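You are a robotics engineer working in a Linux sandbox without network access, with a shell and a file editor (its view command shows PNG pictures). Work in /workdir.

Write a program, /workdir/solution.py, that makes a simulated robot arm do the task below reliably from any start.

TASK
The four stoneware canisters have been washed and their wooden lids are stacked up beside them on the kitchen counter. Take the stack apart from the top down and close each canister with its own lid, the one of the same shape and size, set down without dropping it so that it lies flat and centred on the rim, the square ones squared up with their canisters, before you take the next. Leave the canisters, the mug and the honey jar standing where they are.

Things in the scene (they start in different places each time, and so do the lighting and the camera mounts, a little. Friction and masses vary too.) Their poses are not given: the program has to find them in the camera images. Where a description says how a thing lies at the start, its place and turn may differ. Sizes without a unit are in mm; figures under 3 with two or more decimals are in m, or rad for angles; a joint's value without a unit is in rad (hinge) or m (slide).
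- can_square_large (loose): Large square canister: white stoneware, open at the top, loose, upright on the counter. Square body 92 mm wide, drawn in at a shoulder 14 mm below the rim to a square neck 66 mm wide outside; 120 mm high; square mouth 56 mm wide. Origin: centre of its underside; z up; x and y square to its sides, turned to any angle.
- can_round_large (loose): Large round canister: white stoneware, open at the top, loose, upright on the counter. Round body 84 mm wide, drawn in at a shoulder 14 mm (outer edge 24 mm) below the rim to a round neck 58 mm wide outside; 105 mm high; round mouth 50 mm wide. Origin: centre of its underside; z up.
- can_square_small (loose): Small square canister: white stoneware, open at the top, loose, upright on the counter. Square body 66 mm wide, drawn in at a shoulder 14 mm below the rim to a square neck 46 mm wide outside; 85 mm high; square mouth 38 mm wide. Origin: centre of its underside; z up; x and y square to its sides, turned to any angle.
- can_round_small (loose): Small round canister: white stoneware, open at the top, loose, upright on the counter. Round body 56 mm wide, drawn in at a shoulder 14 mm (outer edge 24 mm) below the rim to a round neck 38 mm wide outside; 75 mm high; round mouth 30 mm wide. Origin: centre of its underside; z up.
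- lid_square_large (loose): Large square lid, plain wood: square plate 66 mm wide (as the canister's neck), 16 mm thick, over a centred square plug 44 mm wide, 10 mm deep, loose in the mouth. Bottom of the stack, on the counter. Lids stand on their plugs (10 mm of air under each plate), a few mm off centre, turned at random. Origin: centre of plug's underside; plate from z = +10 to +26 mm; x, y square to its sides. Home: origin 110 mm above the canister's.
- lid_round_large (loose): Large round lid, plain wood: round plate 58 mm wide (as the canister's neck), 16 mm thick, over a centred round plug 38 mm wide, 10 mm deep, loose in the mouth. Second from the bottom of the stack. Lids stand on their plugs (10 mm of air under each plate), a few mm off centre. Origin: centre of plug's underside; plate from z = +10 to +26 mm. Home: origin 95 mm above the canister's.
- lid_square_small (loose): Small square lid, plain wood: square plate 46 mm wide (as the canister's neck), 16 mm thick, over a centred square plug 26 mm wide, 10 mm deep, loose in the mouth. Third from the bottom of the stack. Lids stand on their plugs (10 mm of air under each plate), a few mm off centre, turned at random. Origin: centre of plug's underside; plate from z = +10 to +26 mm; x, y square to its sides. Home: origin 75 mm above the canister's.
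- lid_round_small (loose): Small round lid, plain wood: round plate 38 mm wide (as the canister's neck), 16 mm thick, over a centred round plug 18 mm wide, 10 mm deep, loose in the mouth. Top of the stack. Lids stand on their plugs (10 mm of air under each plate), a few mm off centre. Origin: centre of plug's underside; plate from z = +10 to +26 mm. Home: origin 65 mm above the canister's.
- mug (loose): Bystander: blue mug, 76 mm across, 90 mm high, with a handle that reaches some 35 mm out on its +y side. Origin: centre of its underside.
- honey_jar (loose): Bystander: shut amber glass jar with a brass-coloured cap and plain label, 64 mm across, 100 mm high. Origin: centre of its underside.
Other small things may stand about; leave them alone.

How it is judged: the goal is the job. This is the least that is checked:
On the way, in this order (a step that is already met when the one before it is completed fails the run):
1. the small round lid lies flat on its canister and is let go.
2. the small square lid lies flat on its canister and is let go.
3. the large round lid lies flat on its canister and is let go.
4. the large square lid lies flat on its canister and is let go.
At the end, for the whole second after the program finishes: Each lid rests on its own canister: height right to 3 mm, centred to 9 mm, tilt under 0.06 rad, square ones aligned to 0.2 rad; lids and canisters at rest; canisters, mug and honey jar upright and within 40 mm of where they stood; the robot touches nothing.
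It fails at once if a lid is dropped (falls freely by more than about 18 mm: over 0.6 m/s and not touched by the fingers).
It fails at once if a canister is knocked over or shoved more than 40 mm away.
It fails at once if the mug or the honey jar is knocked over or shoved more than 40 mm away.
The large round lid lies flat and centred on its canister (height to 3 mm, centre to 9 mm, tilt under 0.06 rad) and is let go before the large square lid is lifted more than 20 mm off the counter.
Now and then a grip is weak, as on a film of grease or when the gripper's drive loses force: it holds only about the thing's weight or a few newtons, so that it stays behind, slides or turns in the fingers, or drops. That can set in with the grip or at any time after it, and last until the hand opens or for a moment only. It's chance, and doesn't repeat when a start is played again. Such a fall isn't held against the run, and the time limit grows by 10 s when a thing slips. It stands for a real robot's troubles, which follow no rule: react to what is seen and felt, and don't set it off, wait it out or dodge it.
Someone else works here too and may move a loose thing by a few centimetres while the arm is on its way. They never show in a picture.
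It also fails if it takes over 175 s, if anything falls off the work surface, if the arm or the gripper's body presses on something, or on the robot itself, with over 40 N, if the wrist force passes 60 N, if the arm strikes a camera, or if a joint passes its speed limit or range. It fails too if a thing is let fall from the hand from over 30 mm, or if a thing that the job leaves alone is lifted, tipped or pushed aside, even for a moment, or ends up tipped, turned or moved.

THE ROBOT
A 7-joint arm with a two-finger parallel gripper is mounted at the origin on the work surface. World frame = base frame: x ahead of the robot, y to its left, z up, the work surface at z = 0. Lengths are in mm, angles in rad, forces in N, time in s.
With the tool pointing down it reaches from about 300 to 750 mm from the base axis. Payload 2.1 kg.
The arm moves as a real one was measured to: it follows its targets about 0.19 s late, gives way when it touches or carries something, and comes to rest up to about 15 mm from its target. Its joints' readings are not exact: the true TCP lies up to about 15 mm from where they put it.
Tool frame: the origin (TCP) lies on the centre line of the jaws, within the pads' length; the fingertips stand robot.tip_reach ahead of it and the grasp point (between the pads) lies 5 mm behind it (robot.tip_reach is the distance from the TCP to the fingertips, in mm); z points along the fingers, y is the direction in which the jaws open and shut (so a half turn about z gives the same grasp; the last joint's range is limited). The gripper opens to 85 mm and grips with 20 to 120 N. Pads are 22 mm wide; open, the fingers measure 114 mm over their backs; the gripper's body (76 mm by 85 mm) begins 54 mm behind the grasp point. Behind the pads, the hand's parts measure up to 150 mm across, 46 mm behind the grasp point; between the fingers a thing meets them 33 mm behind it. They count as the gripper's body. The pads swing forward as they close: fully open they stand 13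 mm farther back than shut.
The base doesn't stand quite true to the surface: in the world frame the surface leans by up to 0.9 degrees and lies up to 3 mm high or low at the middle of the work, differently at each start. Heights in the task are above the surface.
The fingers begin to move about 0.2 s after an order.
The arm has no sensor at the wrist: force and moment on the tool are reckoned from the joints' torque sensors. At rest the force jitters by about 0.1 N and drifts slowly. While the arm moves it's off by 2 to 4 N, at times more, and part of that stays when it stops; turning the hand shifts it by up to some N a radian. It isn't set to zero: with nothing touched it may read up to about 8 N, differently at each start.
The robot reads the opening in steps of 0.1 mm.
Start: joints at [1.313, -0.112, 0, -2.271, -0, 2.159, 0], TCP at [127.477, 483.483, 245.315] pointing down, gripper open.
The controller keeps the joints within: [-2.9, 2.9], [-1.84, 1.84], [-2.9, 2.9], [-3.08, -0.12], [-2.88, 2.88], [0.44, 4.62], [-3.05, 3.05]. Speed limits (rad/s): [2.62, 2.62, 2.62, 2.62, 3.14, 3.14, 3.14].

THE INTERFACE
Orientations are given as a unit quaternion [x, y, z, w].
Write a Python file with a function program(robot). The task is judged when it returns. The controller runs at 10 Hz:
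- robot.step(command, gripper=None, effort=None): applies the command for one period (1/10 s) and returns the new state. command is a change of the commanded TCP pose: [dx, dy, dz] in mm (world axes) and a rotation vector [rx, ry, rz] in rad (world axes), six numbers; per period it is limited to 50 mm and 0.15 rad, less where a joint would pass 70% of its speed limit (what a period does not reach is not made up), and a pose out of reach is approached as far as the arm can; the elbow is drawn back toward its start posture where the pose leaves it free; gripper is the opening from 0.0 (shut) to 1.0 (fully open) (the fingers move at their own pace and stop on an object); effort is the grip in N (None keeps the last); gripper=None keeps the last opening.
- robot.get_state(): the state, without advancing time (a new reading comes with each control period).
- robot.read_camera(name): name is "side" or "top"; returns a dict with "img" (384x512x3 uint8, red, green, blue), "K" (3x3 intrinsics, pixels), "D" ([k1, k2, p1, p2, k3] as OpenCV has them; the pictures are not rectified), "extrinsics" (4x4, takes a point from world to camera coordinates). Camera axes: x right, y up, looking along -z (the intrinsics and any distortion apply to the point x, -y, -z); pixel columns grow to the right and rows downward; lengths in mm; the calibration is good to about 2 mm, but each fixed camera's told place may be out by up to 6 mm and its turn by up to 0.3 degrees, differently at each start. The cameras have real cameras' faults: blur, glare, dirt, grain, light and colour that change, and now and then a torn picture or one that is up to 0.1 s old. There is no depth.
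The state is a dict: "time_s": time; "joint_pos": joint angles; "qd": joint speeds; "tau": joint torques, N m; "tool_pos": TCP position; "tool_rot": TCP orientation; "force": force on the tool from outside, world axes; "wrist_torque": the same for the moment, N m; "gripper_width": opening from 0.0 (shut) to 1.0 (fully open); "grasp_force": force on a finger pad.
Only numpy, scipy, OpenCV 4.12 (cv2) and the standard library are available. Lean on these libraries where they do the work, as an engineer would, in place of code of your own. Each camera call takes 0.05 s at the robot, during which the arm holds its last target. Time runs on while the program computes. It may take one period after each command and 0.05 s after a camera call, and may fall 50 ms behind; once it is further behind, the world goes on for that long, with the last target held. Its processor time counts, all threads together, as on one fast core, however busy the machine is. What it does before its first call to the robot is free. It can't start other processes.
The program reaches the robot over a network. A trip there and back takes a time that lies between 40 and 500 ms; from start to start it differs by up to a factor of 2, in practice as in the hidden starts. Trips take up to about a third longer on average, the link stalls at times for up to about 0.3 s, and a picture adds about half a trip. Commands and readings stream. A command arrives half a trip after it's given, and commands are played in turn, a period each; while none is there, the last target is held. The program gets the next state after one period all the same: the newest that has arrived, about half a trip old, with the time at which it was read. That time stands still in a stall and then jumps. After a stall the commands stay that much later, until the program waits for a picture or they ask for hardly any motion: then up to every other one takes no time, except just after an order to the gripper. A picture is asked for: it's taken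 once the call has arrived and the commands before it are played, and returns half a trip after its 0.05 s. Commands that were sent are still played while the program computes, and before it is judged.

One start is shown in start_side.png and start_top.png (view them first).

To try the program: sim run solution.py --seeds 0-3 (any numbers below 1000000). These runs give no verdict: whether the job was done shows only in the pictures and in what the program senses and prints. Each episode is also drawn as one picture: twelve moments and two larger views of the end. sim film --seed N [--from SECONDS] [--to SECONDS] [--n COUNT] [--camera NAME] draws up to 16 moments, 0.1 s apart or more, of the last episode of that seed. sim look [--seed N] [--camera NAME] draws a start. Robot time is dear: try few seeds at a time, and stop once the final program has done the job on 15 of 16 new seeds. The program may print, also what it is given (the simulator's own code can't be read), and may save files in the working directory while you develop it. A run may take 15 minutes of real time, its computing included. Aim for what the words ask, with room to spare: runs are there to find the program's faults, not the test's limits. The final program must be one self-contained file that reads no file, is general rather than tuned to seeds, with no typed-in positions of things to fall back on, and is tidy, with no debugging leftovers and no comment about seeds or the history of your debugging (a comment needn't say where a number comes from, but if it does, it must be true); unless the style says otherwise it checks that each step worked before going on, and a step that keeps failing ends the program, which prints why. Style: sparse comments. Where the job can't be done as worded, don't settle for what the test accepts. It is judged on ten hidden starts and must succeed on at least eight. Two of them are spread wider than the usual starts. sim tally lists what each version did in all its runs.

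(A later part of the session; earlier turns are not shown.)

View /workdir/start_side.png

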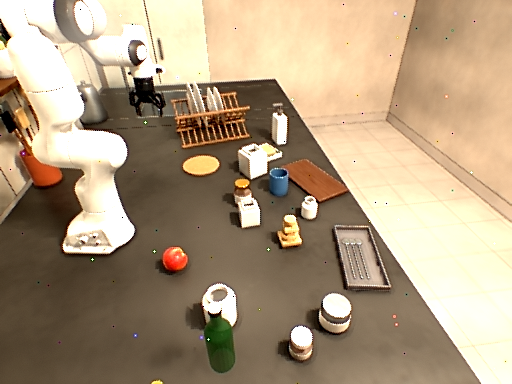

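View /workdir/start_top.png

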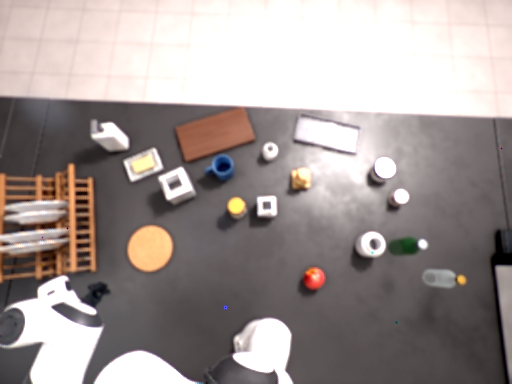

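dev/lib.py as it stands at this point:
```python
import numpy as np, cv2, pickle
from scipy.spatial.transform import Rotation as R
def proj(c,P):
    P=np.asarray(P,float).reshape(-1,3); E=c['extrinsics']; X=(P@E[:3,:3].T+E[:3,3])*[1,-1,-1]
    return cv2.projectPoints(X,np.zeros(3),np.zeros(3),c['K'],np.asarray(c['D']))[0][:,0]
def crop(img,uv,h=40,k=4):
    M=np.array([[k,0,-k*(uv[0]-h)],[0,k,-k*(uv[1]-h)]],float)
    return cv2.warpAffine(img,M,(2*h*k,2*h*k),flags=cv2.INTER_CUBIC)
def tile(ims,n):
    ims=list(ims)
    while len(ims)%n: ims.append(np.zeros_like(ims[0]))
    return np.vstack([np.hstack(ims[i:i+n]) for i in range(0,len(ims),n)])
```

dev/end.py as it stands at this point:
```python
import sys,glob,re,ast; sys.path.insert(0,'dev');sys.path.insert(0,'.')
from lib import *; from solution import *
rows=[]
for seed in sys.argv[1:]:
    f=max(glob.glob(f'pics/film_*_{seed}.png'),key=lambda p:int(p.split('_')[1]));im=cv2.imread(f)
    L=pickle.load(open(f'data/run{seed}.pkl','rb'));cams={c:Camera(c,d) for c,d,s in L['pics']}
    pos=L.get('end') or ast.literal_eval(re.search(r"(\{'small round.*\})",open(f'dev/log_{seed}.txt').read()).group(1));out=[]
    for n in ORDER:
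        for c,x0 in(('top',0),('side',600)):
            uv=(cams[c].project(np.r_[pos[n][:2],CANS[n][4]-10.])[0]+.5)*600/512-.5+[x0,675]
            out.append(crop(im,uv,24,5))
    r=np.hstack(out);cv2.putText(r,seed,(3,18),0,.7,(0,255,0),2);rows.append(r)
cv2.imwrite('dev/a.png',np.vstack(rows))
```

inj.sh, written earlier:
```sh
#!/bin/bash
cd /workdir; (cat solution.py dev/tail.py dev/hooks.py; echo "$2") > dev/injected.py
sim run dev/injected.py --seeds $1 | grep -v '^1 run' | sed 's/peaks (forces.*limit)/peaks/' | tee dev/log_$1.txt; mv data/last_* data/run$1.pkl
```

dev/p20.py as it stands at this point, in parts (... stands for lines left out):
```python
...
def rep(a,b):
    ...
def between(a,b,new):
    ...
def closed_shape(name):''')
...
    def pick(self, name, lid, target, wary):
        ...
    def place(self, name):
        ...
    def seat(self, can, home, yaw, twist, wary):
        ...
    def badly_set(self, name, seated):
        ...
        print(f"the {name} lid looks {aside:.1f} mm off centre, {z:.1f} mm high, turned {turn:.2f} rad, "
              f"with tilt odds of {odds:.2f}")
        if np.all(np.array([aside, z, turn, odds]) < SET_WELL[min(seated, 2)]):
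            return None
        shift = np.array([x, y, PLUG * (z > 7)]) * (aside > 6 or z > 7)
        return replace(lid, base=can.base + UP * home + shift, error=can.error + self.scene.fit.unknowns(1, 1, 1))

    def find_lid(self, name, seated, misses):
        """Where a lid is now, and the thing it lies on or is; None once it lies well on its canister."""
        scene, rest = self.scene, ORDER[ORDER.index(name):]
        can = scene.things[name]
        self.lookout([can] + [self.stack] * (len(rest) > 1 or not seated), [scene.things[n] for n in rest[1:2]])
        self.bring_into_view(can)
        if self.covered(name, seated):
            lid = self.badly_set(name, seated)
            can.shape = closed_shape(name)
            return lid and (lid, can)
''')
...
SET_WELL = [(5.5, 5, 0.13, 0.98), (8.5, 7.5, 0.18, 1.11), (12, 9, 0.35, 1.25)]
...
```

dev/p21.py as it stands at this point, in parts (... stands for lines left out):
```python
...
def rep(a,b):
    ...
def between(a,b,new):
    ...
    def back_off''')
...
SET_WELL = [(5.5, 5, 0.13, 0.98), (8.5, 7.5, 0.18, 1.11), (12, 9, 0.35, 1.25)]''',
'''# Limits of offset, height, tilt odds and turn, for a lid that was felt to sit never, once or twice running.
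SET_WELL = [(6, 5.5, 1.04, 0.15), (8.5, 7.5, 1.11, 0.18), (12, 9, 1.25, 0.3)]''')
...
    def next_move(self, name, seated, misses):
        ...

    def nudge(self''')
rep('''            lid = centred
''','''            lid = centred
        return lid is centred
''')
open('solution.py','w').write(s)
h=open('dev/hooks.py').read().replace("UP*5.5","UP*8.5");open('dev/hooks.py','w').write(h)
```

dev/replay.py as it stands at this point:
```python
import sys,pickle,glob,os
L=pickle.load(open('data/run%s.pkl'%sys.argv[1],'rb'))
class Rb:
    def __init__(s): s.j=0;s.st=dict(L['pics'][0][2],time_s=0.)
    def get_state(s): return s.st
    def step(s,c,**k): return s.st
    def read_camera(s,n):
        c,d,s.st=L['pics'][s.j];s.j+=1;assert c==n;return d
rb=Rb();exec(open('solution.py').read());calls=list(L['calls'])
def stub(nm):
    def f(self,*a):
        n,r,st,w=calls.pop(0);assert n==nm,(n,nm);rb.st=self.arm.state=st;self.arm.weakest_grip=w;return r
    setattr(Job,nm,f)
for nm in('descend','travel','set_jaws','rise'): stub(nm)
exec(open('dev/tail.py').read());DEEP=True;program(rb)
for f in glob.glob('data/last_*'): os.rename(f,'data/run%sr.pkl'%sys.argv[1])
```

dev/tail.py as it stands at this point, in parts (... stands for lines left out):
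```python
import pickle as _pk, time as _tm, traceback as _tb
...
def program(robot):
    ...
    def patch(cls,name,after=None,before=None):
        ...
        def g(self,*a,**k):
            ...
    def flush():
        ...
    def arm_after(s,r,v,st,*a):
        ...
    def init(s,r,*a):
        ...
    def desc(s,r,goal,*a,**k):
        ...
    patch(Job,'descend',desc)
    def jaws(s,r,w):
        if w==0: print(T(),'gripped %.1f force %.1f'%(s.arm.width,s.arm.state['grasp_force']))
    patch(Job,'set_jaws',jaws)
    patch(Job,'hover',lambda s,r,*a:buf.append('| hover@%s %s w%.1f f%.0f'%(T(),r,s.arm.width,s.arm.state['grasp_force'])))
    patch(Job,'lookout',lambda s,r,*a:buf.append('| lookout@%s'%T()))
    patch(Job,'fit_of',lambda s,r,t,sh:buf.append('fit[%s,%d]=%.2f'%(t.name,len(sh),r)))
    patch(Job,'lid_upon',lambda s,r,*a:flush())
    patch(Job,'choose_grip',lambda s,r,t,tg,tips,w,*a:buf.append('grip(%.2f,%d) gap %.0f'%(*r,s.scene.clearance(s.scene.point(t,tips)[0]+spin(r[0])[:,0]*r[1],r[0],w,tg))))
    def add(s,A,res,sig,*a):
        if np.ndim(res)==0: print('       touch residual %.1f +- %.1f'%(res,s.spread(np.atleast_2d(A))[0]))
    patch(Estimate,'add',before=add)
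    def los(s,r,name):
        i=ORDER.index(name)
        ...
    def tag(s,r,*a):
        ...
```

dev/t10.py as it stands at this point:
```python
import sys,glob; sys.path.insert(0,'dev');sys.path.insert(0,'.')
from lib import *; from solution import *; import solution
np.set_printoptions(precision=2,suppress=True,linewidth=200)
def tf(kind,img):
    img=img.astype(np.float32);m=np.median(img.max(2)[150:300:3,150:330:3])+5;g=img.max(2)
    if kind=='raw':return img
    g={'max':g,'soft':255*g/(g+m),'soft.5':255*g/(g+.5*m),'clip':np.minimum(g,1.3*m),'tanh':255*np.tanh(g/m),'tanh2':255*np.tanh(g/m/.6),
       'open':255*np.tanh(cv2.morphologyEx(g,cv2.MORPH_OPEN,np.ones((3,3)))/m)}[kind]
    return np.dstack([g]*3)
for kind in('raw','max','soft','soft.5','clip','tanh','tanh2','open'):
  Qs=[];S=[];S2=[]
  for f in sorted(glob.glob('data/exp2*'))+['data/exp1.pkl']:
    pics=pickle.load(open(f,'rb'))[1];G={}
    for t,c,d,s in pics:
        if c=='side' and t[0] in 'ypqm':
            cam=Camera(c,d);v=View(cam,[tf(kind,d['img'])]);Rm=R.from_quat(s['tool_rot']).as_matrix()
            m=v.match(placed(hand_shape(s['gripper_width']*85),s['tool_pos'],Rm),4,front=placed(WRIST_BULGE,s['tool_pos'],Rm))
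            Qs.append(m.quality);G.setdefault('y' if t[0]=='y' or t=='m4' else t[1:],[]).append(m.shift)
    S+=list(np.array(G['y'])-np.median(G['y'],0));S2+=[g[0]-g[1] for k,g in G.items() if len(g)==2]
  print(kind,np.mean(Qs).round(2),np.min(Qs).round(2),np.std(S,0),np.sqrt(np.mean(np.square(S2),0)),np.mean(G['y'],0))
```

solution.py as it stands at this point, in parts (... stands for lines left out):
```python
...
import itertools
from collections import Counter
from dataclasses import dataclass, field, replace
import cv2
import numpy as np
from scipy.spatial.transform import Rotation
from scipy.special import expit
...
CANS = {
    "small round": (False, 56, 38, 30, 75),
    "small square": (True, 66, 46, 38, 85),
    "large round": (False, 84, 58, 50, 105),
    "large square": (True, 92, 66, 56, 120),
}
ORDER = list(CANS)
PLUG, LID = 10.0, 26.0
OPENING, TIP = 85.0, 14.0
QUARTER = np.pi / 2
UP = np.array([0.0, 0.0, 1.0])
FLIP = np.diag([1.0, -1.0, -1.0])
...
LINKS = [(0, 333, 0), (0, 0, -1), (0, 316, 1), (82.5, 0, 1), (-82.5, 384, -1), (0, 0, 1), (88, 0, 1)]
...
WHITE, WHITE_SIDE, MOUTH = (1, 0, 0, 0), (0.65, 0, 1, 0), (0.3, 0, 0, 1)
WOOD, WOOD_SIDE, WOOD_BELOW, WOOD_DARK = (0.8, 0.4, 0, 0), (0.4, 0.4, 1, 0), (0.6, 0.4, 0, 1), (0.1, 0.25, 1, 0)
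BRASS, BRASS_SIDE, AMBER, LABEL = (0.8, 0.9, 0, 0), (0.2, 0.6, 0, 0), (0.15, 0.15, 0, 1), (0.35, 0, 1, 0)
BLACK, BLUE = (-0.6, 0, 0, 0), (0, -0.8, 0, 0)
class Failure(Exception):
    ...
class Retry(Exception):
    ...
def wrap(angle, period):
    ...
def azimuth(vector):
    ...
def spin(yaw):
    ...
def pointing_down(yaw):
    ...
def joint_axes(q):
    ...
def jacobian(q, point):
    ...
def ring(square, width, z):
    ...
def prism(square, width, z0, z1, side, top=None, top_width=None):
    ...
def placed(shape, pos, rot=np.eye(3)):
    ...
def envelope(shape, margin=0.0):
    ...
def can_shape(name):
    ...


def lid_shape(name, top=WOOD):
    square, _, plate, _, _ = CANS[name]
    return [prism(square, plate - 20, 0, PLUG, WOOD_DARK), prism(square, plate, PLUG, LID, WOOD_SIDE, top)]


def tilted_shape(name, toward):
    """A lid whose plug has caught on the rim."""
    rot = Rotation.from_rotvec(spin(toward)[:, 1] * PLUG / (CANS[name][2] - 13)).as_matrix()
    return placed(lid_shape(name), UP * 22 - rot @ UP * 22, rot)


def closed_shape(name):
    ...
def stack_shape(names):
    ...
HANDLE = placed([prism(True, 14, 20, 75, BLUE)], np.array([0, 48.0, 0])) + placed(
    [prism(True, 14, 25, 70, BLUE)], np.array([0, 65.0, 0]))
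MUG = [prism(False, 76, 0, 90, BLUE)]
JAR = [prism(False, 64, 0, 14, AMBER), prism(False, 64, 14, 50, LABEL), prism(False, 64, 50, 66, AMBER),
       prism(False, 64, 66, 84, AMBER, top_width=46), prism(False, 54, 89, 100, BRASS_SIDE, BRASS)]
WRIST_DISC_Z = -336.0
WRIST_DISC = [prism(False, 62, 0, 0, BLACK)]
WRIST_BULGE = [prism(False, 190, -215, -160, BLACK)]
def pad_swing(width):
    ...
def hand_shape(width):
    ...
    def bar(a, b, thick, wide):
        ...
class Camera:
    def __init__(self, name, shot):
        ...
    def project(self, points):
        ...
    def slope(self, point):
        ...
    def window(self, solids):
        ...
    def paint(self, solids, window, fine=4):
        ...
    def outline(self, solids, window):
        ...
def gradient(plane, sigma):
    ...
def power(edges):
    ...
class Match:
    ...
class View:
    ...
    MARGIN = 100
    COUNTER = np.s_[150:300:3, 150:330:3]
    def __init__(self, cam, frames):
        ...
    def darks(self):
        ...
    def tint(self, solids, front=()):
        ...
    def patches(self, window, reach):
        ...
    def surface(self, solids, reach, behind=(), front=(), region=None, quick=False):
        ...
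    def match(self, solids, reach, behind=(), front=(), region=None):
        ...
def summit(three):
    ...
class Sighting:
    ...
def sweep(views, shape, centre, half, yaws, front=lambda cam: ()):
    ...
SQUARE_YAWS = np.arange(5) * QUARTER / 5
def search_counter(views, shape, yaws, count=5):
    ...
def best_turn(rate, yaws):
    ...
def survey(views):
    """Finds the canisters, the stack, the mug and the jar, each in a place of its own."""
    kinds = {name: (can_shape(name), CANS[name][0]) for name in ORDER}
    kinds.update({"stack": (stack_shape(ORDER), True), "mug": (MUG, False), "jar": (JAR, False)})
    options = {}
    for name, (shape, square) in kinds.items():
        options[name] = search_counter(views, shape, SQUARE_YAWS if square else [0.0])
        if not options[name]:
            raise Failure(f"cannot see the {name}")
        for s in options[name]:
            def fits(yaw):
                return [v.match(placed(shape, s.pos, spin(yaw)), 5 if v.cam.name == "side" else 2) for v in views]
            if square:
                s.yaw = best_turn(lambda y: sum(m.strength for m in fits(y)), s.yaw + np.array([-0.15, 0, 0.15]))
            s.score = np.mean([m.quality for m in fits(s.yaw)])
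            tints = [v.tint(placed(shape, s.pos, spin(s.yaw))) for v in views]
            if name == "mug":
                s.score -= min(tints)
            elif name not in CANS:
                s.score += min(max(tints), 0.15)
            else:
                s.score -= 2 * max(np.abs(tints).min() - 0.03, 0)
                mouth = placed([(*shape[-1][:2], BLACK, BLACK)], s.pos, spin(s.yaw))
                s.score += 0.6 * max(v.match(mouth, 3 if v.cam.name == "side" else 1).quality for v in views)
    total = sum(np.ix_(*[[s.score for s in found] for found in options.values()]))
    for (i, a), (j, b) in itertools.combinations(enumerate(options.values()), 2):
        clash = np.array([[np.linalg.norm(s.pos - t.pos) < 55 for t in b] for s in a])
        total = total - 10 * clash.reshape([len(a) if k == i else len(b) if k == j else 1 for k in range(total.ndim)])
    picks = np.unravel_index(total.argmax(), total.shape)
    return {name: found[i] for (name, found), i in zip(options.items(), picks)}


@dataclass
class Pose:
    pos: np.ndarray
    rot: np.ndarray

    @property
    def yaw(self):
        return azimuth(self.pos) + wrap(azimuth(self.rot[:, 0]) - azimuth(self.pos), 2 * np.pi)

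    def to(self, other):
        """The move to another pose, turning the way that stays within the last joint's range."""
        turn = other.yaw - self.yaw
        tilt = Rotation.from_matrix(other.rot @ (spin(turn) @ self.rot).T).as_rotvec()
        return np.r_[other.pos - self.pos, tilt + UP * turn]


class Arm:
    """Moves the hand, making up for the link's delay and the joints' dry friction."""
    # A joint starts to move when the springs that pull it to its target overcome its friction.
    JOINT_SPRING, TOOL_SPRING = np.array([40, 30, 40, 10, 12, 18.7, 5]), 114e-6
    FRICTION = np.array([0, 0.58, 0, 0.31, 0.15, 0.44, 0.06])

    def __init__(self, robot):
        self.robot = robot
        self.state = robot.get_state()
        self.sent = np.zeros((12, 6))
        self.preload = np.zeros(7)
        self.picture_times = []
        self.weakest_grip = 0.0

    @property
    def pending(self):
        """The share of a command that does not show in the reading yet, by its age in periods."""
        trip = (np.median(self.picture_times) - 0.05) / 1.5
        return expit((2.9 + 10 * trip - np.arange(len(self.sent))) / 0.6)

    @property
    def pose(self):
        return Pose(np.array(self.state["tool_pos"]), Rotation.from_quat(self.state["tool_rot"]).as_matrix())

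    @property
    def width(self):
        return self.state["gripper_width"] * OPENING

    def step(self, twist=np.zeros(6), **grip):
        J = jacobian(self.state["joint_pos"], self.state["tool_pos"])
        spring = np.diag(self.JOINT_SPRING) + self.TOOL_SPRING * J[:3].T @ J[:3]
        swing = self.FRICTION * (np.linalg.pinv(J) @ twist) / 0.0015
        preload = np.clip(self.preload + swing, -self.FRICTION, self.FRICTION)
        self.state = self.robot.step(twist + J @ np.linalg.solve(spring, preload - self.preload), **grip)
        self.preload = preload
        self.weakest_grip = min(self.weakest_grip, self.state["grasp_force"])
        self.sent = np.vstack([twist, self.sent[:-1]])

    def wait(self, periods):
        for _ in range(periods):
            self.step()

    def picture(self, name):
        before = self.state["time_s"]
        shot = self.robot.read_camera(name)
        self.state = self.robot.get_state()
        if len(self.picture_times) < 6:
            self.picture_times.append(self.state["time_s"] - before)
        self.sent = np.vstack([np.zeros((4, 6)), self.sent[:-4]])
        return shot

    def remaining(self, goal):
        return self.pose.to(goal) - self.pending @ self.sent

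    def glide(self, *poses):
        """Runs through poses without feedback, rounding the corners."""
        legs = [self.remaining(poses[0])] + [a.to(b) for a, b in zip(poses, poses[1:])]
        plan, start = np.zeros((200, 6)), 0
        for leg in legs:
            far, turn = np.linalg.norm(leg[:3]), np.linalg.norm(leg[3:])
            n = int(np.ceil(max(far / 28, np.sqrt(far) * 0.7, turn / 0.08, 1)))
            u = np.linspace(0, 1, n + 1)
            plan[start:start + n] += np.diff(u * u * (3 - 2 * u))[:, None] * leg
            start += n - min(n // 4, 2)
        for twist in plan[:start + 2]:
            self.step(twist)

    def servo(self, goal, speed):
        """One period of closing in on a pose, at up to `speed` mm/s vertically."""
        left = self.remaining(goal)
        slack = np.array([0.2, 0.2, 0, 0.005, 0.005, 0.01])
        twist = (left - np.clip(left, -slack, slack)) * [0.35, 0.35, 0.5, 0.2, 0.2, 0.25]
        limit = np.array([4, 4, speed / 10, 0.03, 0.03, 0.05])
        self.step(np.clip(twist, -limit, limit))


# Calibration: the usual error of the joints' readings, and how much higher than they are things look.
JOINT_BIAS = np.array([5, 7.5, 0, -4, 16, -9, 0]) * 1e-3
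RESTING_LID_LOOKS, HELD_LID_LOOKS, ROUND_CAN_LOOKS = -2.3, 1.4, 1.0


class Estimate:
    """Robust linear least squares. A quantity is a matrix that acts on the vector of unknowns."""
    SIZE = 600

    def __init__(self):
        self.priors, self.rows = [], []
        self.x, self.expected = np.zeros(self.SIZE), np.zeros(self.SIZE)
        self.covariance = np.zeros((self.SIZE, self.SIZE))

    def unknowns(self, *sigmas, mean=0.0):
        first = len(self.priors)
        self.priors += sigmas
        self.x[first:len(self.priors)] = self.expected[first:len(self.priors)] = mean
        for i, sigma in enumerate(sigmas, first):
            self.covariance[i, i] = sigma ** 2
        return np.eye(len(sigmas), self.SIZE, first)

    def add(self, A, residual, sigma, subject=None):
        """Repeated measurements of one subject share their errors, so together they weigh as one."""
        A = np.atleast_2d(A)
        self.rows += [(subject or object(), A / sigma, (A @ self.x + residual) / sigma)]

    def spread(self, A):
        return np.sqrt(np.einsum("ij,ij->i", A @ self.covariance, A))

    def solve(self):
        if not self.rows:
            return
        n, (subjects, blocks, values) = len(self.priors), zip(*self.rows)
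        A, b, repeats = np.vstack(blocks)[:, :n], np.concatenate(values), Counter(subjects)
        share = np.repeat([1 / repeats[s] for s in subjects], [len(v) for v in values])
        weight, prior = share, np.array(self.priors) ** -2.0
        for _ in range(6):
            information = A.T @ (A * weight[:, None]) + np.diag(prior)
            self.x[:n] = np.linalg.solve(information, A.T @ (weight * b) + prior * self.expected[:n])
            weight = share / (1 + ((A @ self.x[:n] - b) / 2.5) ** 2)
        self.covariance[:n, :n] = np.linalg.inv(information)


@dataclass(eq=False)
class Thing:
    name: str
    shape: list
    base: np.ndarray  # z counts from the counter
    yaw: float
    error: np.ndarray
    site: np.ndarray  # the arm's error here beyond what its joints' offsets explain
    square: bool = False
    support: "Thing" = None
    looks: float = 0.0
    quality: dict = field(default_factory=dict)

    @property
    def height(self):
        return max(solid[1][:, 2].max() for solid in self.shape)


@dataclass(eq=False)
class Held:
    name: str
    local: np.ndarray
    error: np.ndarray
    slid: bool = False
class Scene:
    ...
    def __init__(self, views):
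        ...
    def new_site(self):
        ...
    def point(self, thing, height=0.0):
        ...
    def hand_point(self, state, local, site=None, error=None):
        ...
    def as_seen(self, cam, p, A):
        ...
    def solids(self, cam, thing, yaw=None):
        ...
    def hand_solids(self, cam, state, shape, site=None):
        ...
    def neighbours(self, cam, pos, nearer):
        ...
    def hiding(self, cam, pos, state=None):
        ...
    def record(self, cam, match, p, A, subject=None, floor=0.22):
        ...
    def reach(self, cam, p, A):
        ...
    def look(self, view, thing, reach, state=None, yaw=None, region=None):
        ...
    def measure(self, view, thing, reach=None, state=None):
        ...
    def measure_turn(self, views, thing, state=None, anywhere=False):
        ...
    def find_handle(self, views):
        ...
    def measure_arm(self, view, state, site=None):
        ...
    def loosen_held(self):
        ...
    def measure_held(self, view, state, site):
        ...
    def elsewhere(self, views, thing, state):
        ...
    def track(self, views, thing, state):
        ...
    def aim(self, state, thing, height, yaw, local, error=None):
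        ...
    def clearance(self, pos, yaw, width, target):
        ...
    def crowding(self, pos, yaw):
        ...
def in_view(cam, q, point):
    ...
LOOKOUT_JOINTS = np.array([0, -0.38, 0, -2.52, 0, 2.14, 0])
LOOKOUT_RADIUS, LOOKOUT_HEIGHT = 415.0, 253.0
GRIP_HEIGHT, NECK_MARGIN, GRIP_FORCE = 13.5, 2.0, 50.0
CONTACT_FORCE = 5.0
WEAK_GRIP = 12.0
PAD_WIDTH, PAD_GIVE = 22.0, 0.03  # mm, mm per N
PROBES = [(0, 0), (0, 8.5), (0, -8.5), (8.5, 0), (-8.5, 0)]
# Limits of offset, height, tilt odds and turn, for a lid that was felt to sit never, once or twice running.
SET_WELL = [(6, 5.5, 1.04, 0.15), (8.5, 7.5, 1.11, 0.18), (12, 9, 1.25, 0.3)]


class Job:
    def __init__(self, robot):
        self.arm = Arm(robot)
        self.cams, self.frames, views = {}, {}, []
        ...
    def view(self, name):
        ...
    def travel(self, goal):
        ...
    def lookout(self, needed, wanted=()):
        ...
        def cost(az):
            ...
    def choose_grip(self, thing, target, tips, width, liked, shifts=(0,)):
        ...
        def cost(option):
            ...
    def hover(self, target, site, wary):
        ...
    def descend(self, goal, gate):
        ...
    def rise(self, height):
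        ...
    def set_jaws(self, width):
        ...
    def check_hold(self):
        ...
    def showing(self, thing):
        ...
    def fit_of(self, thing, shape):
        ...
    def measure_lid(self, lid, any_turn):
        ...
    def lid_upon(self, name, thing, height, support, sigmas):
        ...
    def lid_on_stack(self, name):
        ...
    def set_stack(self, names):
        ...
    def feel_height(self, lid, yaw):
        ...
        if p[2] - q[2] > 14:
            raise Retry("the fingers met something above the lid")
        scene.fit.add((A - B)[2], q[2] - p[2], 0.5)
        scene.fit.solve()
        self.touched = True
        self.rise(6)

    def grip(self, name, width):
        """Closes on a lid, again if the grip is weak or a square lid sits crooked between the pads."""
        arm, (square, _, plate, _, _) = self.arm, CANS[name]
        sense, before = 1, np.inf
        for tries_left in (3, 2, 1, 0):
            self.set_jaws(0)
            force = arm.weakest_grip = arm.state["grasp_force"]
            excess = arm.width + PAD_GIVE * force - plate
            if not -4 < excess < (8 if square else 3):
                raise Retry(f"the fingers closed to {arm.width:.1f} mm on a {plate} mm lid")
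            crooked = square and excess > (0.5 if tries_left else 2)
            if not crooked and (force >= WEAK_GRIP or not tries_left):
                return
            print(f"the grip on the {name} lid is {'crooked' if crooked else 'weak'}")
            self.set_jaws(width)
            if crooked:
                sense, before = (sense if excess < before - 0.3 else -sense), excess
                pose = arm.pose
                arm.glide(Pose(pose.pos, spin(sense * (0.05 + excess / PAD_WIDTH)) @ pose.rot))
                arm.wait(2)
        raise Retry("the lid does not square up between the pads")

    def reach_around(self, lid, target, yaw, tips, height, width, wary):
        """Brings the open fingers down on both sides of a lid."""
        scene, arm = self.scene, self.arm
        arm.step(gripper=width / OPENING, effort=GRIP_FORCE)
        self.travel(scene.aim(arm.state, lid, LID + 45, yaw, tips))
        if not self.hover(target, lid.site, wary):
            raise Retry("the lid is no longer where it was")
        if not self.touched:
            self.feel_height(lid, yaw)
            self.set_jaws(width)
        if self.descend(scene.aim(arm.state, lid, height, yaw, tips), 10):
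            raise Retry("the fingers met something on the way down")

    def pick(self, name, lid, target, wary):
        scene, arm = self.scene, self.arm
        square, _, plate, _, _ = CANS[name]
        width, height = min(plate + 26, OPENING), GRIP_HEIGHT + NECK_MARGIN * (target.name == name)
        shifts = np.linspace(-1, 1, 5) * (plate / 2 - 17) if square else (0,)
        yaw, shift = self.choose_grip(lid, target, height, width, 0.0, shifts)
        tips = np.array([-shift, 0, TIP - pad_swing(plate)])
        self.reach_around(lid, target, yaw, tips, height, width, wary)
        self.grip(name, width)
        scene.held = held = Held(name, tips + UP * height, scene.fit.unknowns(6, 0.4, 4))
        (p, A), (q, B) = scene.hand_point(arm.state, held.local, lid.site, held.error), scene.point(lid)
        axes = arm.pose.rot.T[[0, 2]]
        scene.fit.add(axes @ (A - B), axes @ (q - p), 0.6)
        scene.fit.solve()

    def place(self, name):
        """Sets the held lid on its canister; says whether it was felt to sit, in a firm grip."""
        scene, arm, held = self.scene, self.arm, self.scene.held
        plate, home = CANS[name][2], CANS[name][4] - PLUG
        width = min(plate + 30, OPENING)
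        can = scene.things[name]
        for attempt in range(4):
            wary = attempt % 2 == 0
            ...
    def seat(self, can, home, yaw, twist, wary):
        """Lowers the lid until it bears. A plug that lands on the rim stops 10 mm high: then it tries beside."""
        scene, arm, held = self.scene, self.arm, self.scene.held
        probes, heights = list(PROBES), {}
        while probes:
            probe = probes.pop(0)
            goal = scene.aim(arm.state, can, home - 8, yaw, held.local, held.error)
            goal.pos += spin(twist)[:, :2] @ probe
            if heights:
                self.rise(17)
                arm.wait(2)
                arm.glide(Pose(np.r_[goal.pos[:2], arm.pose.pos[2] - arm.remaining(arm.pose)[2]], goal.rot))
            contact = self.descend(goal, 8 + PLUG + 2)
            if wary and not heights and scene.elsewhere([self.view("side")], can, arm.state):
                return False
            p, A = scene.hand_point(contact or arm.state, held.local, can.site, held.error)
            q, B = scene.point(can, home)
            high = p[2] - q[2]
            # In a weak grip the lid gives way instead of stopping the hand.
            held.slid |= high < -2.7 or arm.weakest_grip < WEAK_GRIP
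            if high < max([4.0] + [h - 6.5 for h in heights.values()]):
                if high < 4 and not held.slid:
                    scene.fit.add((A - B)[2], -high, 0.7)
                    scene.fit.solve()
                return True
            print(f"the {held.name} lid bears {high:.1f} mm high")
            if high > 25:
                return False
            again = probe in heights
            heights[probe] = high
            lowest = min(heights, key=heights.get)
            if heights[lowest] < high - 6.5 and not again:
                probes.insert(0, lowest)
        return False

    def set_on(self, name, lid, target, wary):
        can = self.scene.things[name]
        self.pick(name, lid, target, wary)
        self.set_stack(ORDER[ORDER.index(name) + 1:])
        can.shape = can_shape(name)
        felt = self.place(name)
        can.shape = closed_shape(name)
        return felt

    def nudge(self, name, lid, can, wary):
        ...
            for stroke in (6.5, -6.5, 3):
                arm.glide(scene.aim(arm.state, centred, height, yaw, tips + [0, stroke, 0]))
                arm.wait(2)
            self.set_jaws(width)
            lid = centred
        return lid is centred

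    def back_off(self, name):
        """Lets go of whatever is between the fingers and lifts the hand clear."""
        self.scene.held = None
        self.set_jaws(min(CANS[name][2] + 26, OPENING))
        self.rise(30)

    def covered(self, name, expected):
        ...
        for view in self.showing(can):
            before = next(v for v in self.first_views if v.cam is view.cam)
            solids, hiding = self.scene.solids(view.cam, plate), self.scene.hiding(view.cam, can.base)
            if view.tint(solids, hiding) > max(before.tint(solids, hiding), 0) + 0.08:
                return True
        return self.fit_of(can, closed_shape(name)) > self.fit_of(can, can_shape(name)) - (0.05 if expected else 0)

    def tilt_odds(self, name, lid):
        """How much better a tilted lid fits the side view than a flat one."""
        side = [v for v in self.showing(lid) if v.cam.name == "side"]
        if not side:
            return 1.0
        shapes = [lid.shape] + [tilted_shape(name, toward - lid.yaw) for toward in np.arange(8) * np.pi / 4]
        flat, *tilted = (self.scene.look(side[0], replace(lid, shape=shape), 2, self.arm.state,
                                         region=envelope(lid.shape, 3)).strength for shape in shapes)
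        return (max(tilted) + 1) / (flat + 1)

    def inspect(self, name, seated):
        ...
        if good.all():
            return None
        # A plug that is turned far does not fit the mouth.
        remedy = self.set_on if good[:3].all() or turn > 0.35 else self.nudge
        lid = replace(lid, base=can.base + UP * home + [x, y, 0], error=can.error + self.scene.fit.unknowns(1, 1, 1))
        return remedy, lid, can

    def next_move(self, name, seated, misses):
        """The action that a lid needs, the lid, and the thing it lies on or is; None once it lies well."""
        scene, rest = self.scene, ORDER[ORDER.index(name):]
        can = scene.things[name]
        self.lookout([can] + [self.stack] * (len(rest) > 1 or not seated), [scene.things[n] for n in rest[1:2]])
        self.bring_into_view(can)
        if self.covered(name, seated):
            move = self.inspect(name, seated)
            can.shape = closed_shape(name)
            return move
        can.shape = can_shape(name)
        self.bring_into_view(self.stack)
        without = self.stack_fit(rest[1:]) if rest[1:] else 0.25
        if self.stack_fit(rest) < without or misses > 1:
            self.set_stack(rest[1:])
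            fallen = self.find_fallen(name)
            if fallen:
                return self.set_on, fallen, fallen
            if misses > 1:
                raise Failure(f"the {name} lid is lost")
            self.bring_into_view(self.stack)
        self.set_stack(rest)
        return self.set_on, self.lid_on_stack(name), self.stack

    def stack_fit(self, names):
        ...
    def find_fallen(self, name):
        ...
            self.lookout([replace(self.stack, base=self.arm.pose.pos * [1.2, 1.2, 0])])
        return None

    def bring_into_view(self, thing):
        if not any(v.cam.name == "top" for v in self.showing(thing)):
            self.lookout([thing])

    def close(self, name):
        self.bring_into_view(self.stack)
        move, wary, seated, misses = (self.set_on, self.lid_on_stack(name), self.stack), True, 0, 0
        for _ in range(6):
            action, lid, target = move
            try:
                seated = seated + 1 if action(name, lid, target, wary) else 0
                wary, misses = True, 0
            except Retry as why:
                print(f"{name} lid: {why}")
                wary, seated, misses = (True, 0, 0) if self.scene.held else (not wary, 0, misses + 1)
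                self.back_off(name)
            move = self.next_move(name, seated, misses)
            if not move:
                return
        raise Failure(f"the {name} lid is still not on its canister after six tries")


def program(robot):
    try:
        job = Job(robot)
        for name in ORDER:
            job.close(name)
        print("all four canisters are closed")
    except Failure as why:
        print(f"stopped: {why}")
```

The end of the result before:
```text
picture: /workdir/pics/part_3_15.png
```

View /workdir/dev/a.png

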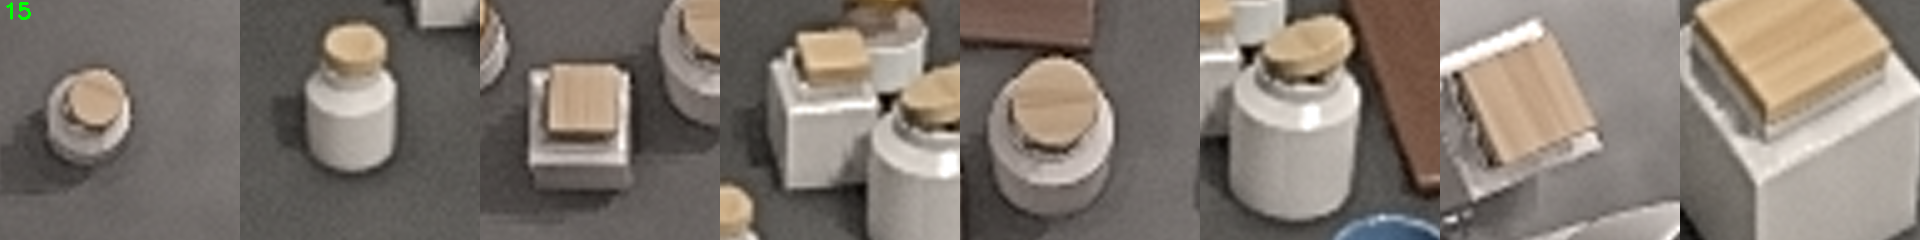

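```bash
cd /workdir && python3 - <<'E'
import pickle,numpy as np
np.set_printoptions(precision=1,suppress=True,linewidth=200)
L=pickle.load(open('data/run15.pkl','rb'))
for t0,t1 in((78,82.3),(88.5,92.6)):
  S=[s for s,k in L['steps'] if t0<s['time_s']<t1];p0=np.array(S[0]['tool_pos']);f0=np.array(S[0]['force'])
  for s in S[::2]: print('%.1f'%s['time_s'],np.array(s['tool_pos'])-p0,np.array(s['force'])-f0,'%.1f %.1f'%(s['gripper_width']*85,s['grasp_force']))
  print()
import sys;sys.path.insert(0,'dev');sys.path.insert(0,'.')
from lib import *;from solution import *
cams={c:Camera(c,d) for c,d,s in L['pics']};p=L['end']['large round']+[0,0,100]
rows={'side':[],'top':[]}
for c,d,s in L['pics']:
    if 70<s['time_s']<120 and s['tool_pos'][2]>240: rows[c].append(crop(d['img'][...,::-1],cams[c].project(p)[0],20,9))
cv2.imwrite('dev/a.png',np.vstack([np.hstack(r) for r in rows.values()]))
E
```

View /workdir/dev/a.png

```text
78.0 [0. 0. 0.] [0. 0. 0.] 84.1 0.0
78.2 [-0.  -0.1 -0.2] [ 0.3 -1.  -0. ] 84.1 0.0
78.4 [-0.  -0.1 -0.7] [ 0.8 -0.6  1.1] 84.1 0.0
78.6 [-0.  -0.1 -1.1] [ 1.6 -0.4  1.3] 84.1 0.0
78.8 [-0.  -0.1 -1.1] [ 1.8 -0.8  1.2] 67.1 0.0
79.0 [-0.  -0.1 -1.2] [ 1.5 -0.5  1.4] 63.9 0.0
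79.2 [-0.  -0.1 -1.2] [ 1.6 -0.6  1.3] 63.9 0.0
79.4 [ 0.8  0.8 -1. ] [-1.5 -0.7  0.3] 63.9 0.0
79.6 [-0.2  4.5 -1.5] [-0.7 -0.6 -0.5] 63.9 0.6
79.8 [-1.1  5.  -1.3] [ 0.1 -1.3  0. ] 63.9 0.5
80.0 [-1.4  5.  -1.2] [ 0.3 -1.3  0.4] 63.9 0.5
80.2 [-1.4  4.  -1.2] [0.4 0.3 0.3] 63.9 0.0
80.4 [-1.6 -1.2 -1. ] [-0.2  1.1  1.3] 63.9 0.3
80.6 [-1.6 -2.2 -0.7] [-0.4  1.8  0.6] 63.9 0.2
80.8 [-2.  -1.7 -1. ] [-0.2  1.8  0.3] 63.9 0.0
81.0 [-3.5  0.1 -1.5] [-0.3  0.3  0.2] 63.9 0.0
81.2 [-4.1  1.7 -1.4] [-1.3  1.  -0.2] 63.9 0.0
81.4 [-4.2  1.7 -1.3] [-1.2  0.6 -0.4] 63.9 0.0
81.6 [-4.2  1.7 -1.3] [-1.5  0.4 -0.1] 80.9 0.0
81.8 [-4.2  1.7 -1.3] [-1.7  0.3 -0.2] 84.1 0.0
82.0 [-4.2  1.7 -1.3] [-1.7  0.3 -0.1] 84.1 0.0
82.2 [-4.2  1.7 -1.3] [-1.5  0.5 -0.3] 84.1 0.0

88.5 [0. 0. 0.] [0. 0. 0.] 84.1 0.0
88.7 [ 0.  -0.1 -0.1] [ 0.6  0.4 -0.4] 84.1 0.0
89.0 [ 0.1 -0.2 -0.2] [ 1.5  1.  -0.4] 84.1 0.0
89.1 [ 0.1 -0.2 -0.4] [ 1.   0.7 -0.5] 81.7 0.0
89.3 [ 0.9 -0.1 -0.2] [ 1.4  1.7 -1.1] 63.9 0.2
89.5 [ 0.9 -0.2 -0.3] [ 0.8  1.7 -0.5] 63.9 0.2
89.7 [ 0.9 -0.2 -0.2] [ 0.6  1.8 -1.1] 63.9 0.1
89.9 [ 0.4  0.4 -0.7] [ 2.1  0.5 -0.4] 63.9 0.7
90.1 [-1.1  1.  -0.4] [ 1.5  0.5 -0.7] 63.9 0.7
90.3 [-2.2  1.1  0.3] [ 1.4  1.4 -0.4] 63.9 0.7
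90.5 [-2.2  1.3  0.6] [ 1.9  1.  -0.5] 63.9 0.5
90.7 [0.3 3.1 1.4] [ 1.7  1.5 -1.2] 63.9 0.0
90.9 [3.3 4.3 0.2] [ 1.8  1.3 -1. ] 63.9 0.0
91.1 [ 3.5  4.  -0.4] [ 1.2  1.3 -0.2] 63.9 0.1
91.3 [ 1.4  1.8 -2.8] [ 1.6  0.1 -0.9] 63.9 0.0
91.5 [-1.8  0.7 -4.6] [ 2.5  1.9 -1.3] 63.9 0.5
91.7 [-2.2  1.  -3.3] [ 1.7  1.2 -1.4] 63.9 0.4
91.9 [-2.4  1.  -3.2] [ 0.4  1.1 -0.3] 67.5 0.0
92.1 [-3.7  0.5 -4.3] [2.4 0.6 0.2] 83.9 0.0
92.3 [-3.9  0.4 -4.4] [ 2.2  0.8 -0.4] 84.1 0.0
92.5 [-3.8  0.4 -4.1] [ 2.4  1.3 -0.2] 84.1 0.0
```

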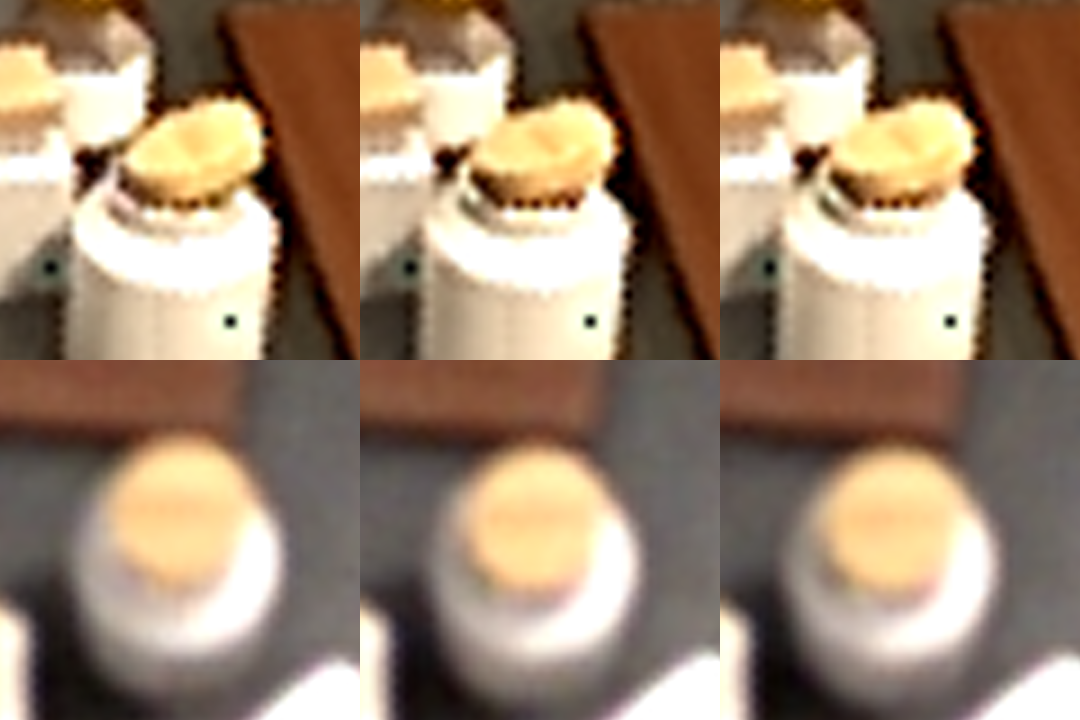

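```bash
cd /workdir && cat > dev/p22.py <<'E'
s=open('solution.py').read()
def rep(a,b):
    global s
    assert s.count(a)==1,(s.count(a),a); s=s.replace(a,b)
def between(a,b,new):
    global s
    i=s.index(a);j=s.index(b,i);s=s[:i]+new+s[j:]
between('    def set_on(self','    def back_off','')
between('    def reach_around(self','        scene.held = held = Held','''    def pick(self, name, lid, target, wary):
        scene, arm = self.scene, self.arm
        square, _, plate, _, _ = CANS[name]
        width, height = min(plate + 26, OPENING), GRIP_HEIGHT + NECK_MARGIN * (target.name == name)
        shifts = np.linspace(-1, 1, 5) * (plate / 2 - 17) if square else (0,)
        yaw, shift = self.choose_grip(lid, target, height, width, azimuth(lid.cant), shifts)
        tips = np.array([-shift, 0, TIP - pad_swing(plate)])
        arm.step(gripper=width / OPENING, effort=GRIP_FORCE)
        self.travel(scene.aim(arm.state, lid, LID + 45, yaw, tips))
        if not self.hover(target, lid.site, wary):
            raise Retry("the lid is no longer where it was")
        if not self.touched:
            self.feel_height(lid, yaw)
            self.set_jaws(width)
        if self.descend(scene.aim(arm.state, lid, height, yaw, tips), 10):
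            raise Retry("the fingers met something on the way down")
        self.grip(name, width, square and not any(lid.cant))
''')
rep('''Held(name, tips + UP * height, scene.fit.unknowns(6, 0.4, 4))''','''Held(name, tips + UP * height, scene.fit.unknowns(6, 0.4, 4),
                                 arm.pose.rot.T @ lid.cant, any(lid.cant))''')
rep('''    def grip(self, name, width):''','''    def grip(self, name, width, square_up):''')
rep('''arm, (square, _, plate, _, _) = self.arm, CANS[name]''','''arm, plate = self.arm, CANS[name][2]''')
rep('''-4 < excess < (8 if square else 3)''','''-4 < excess < (8 if CANS[name][0] else 4)''')
rep('''crooked = square and excess''','''crooked = square_up and excess''')
rep('''    looks: float = 0.0
''','''    looks: float = 0.0
    cant: tuple = (0.0, 0.0, 0.0)  # how far a tilted lid's plug swings out from under its plate
''')
rep('''    error: np.ndarray
    slid: bool = False''','''    error: np.ndarray
    cant: np.ndarray
    unsure: bool''')
s=s.replace('held.slid','held.unsure')
rep("home - 8, yaw, held.local, held.error)","home - 8, yaw, held.local + held.cant, held.error)")
rep("if high < max([4.0] + [h","if high < max([9.0 if held.cant.any() else 4.0] + [h")
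between('''    def tilt_odds(self''','''    def next_move''','''    def best_tilt(self, name, lid):
        """The side on which a lid is most likely raised, and how much better than flat that fits the side view."""
        views, region = self.showing(lid), envelope(lid.shape, 3)
        sides = np.arange(8) * np.pi / 4
        shapes = [lid.shape] + [tilted_shape(name, side - lid.yaw) for side in sides]
        fits = {v.cam.name: np.array([self.scene.look(v, replace(lid, shape=shape), 2, self.arm.state, region=region)
                                      .strength + 1 for shape in shapes]) for v in views}
        if "side" not in fits:
            return 0.0, 1.0
        return sides[sum(fits.values())[1:].argmax()], fits["side"][1:].max() / fits["side"][0]

    def badly_set(self, name, seated):
        """The lid on a canister, unless it lies well."""
        can, home = self.scene.things[name], CANS[name][4] - PLUG
        spread = 5 if seated else 8
        lid, (x, y, z) = self.lid_upon(name, can, home, can_shape(name), (spread, spread, 4))
        aside, turn = np.hypot(x, y), abs(wrap(lid.yaw - can.yaw, QUARTER))
        raised, odds = self.best_tilt(name, lid)
        print(f"the {name} lid looks {aside:.1f} mm off centre, {z:.1f} mm high, turned {turn:.2f} rad, "
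              f"with tilt odds of {odds:.2f}")
        centred, low, squared, flat = np.less([aside, z, turn, odds], SET_WELL[min(seated, 2)])
        if centred and low and squared and flat:
            return None
        return replace(lid, base=can.base + [x, y, home + PLUG * (flat and z > 7)],
                       error=can.error + self.scene.fit.unknowns(1, 1, 1), cant=spin(raised)[:, 0] * CANT * (not flat))

''')
rep('''    def next_move(self, name, seated, misses):
        """The action that a lid needs, the lid, and the thing it lies on or is; None once it lies well."""''','''    def find_lid(self, name, seated, misses):
        """Where a lid is now, and the thing it lies on or is; None once it lies well on its canister."""''')
rep('''            move = self.inspect(name, seated)
            can.shape = closed_shape(name)
            return move
''','''            lid = self.badly_set(name, seated)
            can.shape = closed_shape(name)
            return lid and (lid, can)
''')
s=s.replace("return self.set_on, ","return ")
between('''    def close(self''','''        raise Failure(f"the {name} lid is still''','''    def close(self, name):
        can = self.scene.things[name]
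        self.bring_into_view(self.stack)
        found, wary, seated, misses = (self.lid_on_stack(name), self.stack), True, 0, 0
        for _ in range(6):
            try:
                self.pick(name, *found, wary)
                self.set_stack(ORDER[ORDER.index(name) + 1:])
                can.shape, wary, misses = can_shape(name), True, 0
                seated = seated + 1 if self.place(name) else 0
                can.shape = closed_shape(name)
            except Retry as why:
                print(f"{name} lid: {why}")
                seated = 0
                if not self.scene.held:
                    wary, misses = not wary, misses + 1
                self.back_off(name)
            found = self.find_lid(name, seated, misses)
            if not found:
                return
''')
rep('''offset, height, tilt odds and turn,''','''offset, height, turn and tilt odds,''')
rep('''[(6, 5.5, 1.04, 0.15), (8.5, 7.5, 1.11, 0.18), (12, 9, 1.25, 0.3)]''','''[(6, 6, 0.15, 1.04), (8.5, 7.5, 0.18, 1.11), (12, 9, 0.3, 1.15)]
CANT = 4.5''')
rep('''    """A lid whose plug has caught on the rim."""
    rot = Rotation.from_rotvec(spin(toward)[:, 1] * PLUG''','''    """A lid whose plug has caught on the rim on one side."""
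    rot = Rotation.from_rotvec(-spin(side)[:, 1] * PLUG''')
rep("def tilted_shape(name, toward)","def tilted_shape(name, side)")
open('solution.py','w').write(s)
h=open('dev/hooks.py').read().replace("h.slid","h.unsure");open('dev/hooks.py','w').write(h)
t=open('dev/tail.py').read().replace("    patch(Job,'lid_upon'","    patch(Job,'best_tilt',lambda s,r,*a:print('       raised %.2f'%r[0]))\n    patch(Job,'lid_upon'");open('dev/tail.py','w').write(t)
E
python3 dev/p22.py; python3 -c "import solution"; dev/inj.sh 15 "FAULTS={'small round':'askew','small square':'askew','large round':'askew'};MOVE=(10,28);ASKEW=(8,-7.5)"; sim tally | tail -2; python3 dev/end.py 15
```

View /workdir/dev/a.png

```text
seed 15: ran (156.85 s, 5.53 s of it while the program computed)
  peaks: {'wrist_N': 10.93, 'joint_speed': 0.56}
  printed:
       4.6 frames {'side': 1, 'top': 1} {'small round': [486, -21], 'small square': [583, 132], 'large round': [642, 35], 'large square': [465, -368], 'stack': [443, 317], 'mug': [654, -141], 'jar': [645, 225]}
           side-lid(-0.9,0.1)q0.52 top-lid(-0.9,-0.4)q0.81
           grip(0.00,0) gap 100 disc(-0.7,-0.4)q0.56 hand(-0.0,0.1)q0.41 | hover@   7.7 True w63.9 f0
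      10.9 descend contact True off [-0.5 -0.9 -9.5] yaw 0.01
           touch residual 0.7 +- 2.2
      15.4 descend contact False off [-0.4  0.1 -1. ] yaw 0.01
      16.4 gripped 35.7 force 49.9
    >>> inject askew small round
           grip(1.57,0) gap 66 disc(-0.0,-0.2)q0.51 hand(-0.1,0.4)q0.41 held(-0.2,-0.0)q0.65 | hover@  20.2 True w35.7 f50
      23.0 descend contact True off [ -0.9   0.4 -14.4] yaw 1.58
           hand(-0.3,-0.0)q0.57 disc(1.8,0.3)q0.23 | lookout@  26.8 side-lid(0.0,-0.1)q0.43 top-lid(-0.1,0.0)q0.86
           raised 0.00
    the small round lid looks 0.4 mm off centre, 0.0 mm high, turned 0.00 rad, with tilt odds of 1.15
           grip(-0.00,0) gap 84 disc(-0.6,0.1)q0.53 hand(0.2,0.2)q0.41 | hover@  29.8 True w63.9 f0
      32.7 descend contact False off [-0.2  1.1 -1.2] yaw 0.01
      33.8 gripped 32.8 force 49.5
           grip(-1.57,0) gap 65 disc(0.3,-0.1)q0.55 hand(-0.1,-0.0)q0.37 held(-0.0,0.1)q0.46 | hover@  37.7 True w32.8 f50
      41.5 descend contact True off [-1.   0.6 -7.5] yaw -1.56
           hand(-0.2,-0.0)q0.61 disc(0.3,-0.0)q0.27 | lookout@  45.6 side-lid(-0.1,-0.2)q0.51 top-lid(-0.1,-0.2)q0.92
           raised 3.14
    the small round lid looks 0.5 mm off centre, 0.5 mm high, turned 0.00 rad, with tilt odds of 1.21
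           grip(-0.00,0) gap 84 disc(0.1,0.2)q0.48 hand(0.2,0.2)q0.40 | hover@  49.0 True w63.9 f0
      52.0 descend contact False off [-0.3 -1.2 -1.2] yaw 0.01
      52.9 gripped 34.9 force 49.7
           grip(1.57,0) gap 65 disc(0.0,-0.0)q0.48 hand(-0.1,0.3)q0.43 held(0.1,1.1)q0.58 | hover@  56.7 True w34.9 f50
      60.4 descend contact True off [-2.3  0.8 -7.4] yaw 1.58
           hand(-0.1,-0.2)q0.59 disc(0.1,0.1)q0.27 | lookout@  64.6 side-lid(0.8,-0.7)q0.52 top-lid(-0.8,-0.7)q0.89
           raised 0.00
    the small round lid looks 4.0 mm off centre, 0.2 mm high, turned 0.00 rad, with tilt odds of 1.03
           side-lid(-0.4,-0.2)q0.59 top-lid(-0.2,0.3)q0.86
           grip(2.69,0) gap 100 disc(0.2,-0.2)q0.58 hand(-0.2,-0.1)q0.30 | hover@  68.5 True w72.0 f0
      71.5 descend contact False off [-0.8  0.7 -0.9] yaw 2.69
      72.5 gripped 44.6 force 50.4
    >>> inject askew small square
           grip(1.59,0) gap 44 disc(0.2,0.1)q0.41 hand(0.1,0.1)q0.60 held(-0.0,0.1)q0.79 | hover@  75.7 True w44.6 f50
      78.4 descend contact True off [ -0.3  -0.9 -16.5] yaw 1.60
           hand(0.4,-0.2)q0.45 disc(-0.0,0.3)q0.37 | lookout@  82.0 side-lid(-0.0,-1.4)q0.45 top-lid(-0.1,-0.1)q0.94
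           raised 5.50
    the small square lid looks 0.9 mm off centre, 5.1 mm high, turned 0.04 rad, with tilt odds of 1.17
           grip(1.55,0) gap 42 disc(0.1,0.6)q0.46 hand(0.1,0.5)q0.57 | hover@  84.5 True w72.0 f0
      87.9 descend contact False off [-0.6  1.6 -1.1] yaw 1.56
      88.8 gripped 45.5 force 50.4
           grip(1.59,0) gap 44 disc(-0.1,-0.2)q0.41 hand(0.1,-0.1)q0.58 held(0.2,-0.3)q0.65 | hover@  90.7 True w45.4 f51
      93.8 descend contact True off [ -0.6  -0.1 -11.5] yaw 1.60
           hand(0.3,-0.4)q0.45 disc(0.0,0.3)q0.38 | lookout@  97.7 side-lid(-0.0,-0.3)q0.50 top-lid(-0.0,0.3)q0.86
           raised 1.57
    the small square lid looks 1.1 mm off centre, 1.1 mm high, turned 0.02 rad, with tilt odds of 0.94
           side-lid(0.8,0.7)q0.56 top-lid(0.7,0.5)q0.99
           grip(2.62,0) gap 100 disc(0.1,-0.3)q0.64 hand(-0.1,-0.1)q0.43 | hover@ 100.9 True w84.1 f0
     104.4 descend contact False off [-0.7  0.8 -1.2] yaw 2.63
     105.3 gripped 55.7 force 53.2
    >>> inject askew large round
           grip(1.57,0) gap 62 disc(1.4,-0.6)q0.74 hand(-0.2,0.3)q0.61 held(-0.5,-0.3)q0.65 | hover@ 108.4 True w55.7 f53
     111.6 descend contact True off [ -0.8  -0.3 -15.2] yaw 1.58
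           hand(0.3,-0.4)q0.44 disc(-0.1,0.2)q0.41 | lookout@ 115.0 side-lid(0.3,-0.5)q0.40 top-lid(-0.0,-1.0)q0.75
           raised 0.00
    the large round lid looks 2.7 mm off centre, 1.8 mm high, turned 0.00 rad, with tilt odds of 1.15
           grip(-0.00,0) gap 32 disc(-0.5,-0.6)q0.75 hand(-0.3,0.6)q0.66 | hover@ 118.5 True w84.1 f0
     121.4 descend contact False off [ 0.2 -0.3 -0.6] yaw 0.00
     122.3 gripped 55.9 force 52.4
           grip(-1.57,0) gap 62 disc(-0.2,-1.0)q0.74 hand(-0.2,-0.3)q0.61 held(0.7,1.9)q0.51 | hover@ 125.7 True w55.9 f53
     129.3 descend contact True off [-0.7  0.1 -8.5] yaw -1.57
           hand(0.3,-0.6)q0.43 disc(-0.0,0.2)q0.37 | lookout@ 133.3 fit[large round,4]=0.60 fit[large round,4]=0.50 side-lid(-0.1,-0.3)q0.56 top-lid(-0.1,0.3)q0.64
           raised 0.79
    the large round lid looks 0.9 mm off centre, 0.8 mm high, turned 0.00 rad, with tilt odds of 1.02
           side-lid(0.4,-0.6)q0.62 top-lid(0.4,0.3)q0.85
           grip(-0.20,0) gap 100 disc(0.0,-0.6)q0.60 hand(-0.0,-0.1)q0.47 | hover@ 136.8 True w85.0 f0
     140.6 descend contact False off [-1.6  0.1 -0.9] yaw -0.20
     141.5 gripped 64.3 force 58.3
           grip(-1.16,0) gap 100 disc(0.1,0.4)q0.33 hand(-0.1,-0.9)q0.65 held(-1.1,-0.7)q0.34 | hover@ 145.9 True w64.3 f58
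     149.8 descend contact True off [ 0.   0.5 -5. ] yaw -1.15
           hand(0.8,-0.9)q0.54 disc(0.1,-0.2)q0.29 | lookout@ 153.6 hand(0.2,-0.5)q0.57 disc(0.3,-0.2)q0.31 | lookout@ 155.2 side-lid(-0.0,0.3)q0.52 top-lid(0.4,1.5)q0.60
           raised 3.93
    the large square lid looks 1.8 mm off centre, 0.2 mm high, turned 0.01 rad, with tilt odds of 0.94
    all four canisters are closed
     155.4 joints [  4.4   8.9   0.4  -2.1  15.  -11.9   0. ] disc [-1.1 -0.2 -1.6] hand [-0.2 -0.1 -3.7] lean [3.9 5.2] n 145
seed 15 drawn, picture: /workdir/pics/film_54_15.png
version 16, dev/injected.py: 1 runs, on seeds 15; peak wrist force 11 N, highest fall 4 mm, largest shift of a thing to be left alone 5 mm
The program as it stands hasn't run.
```

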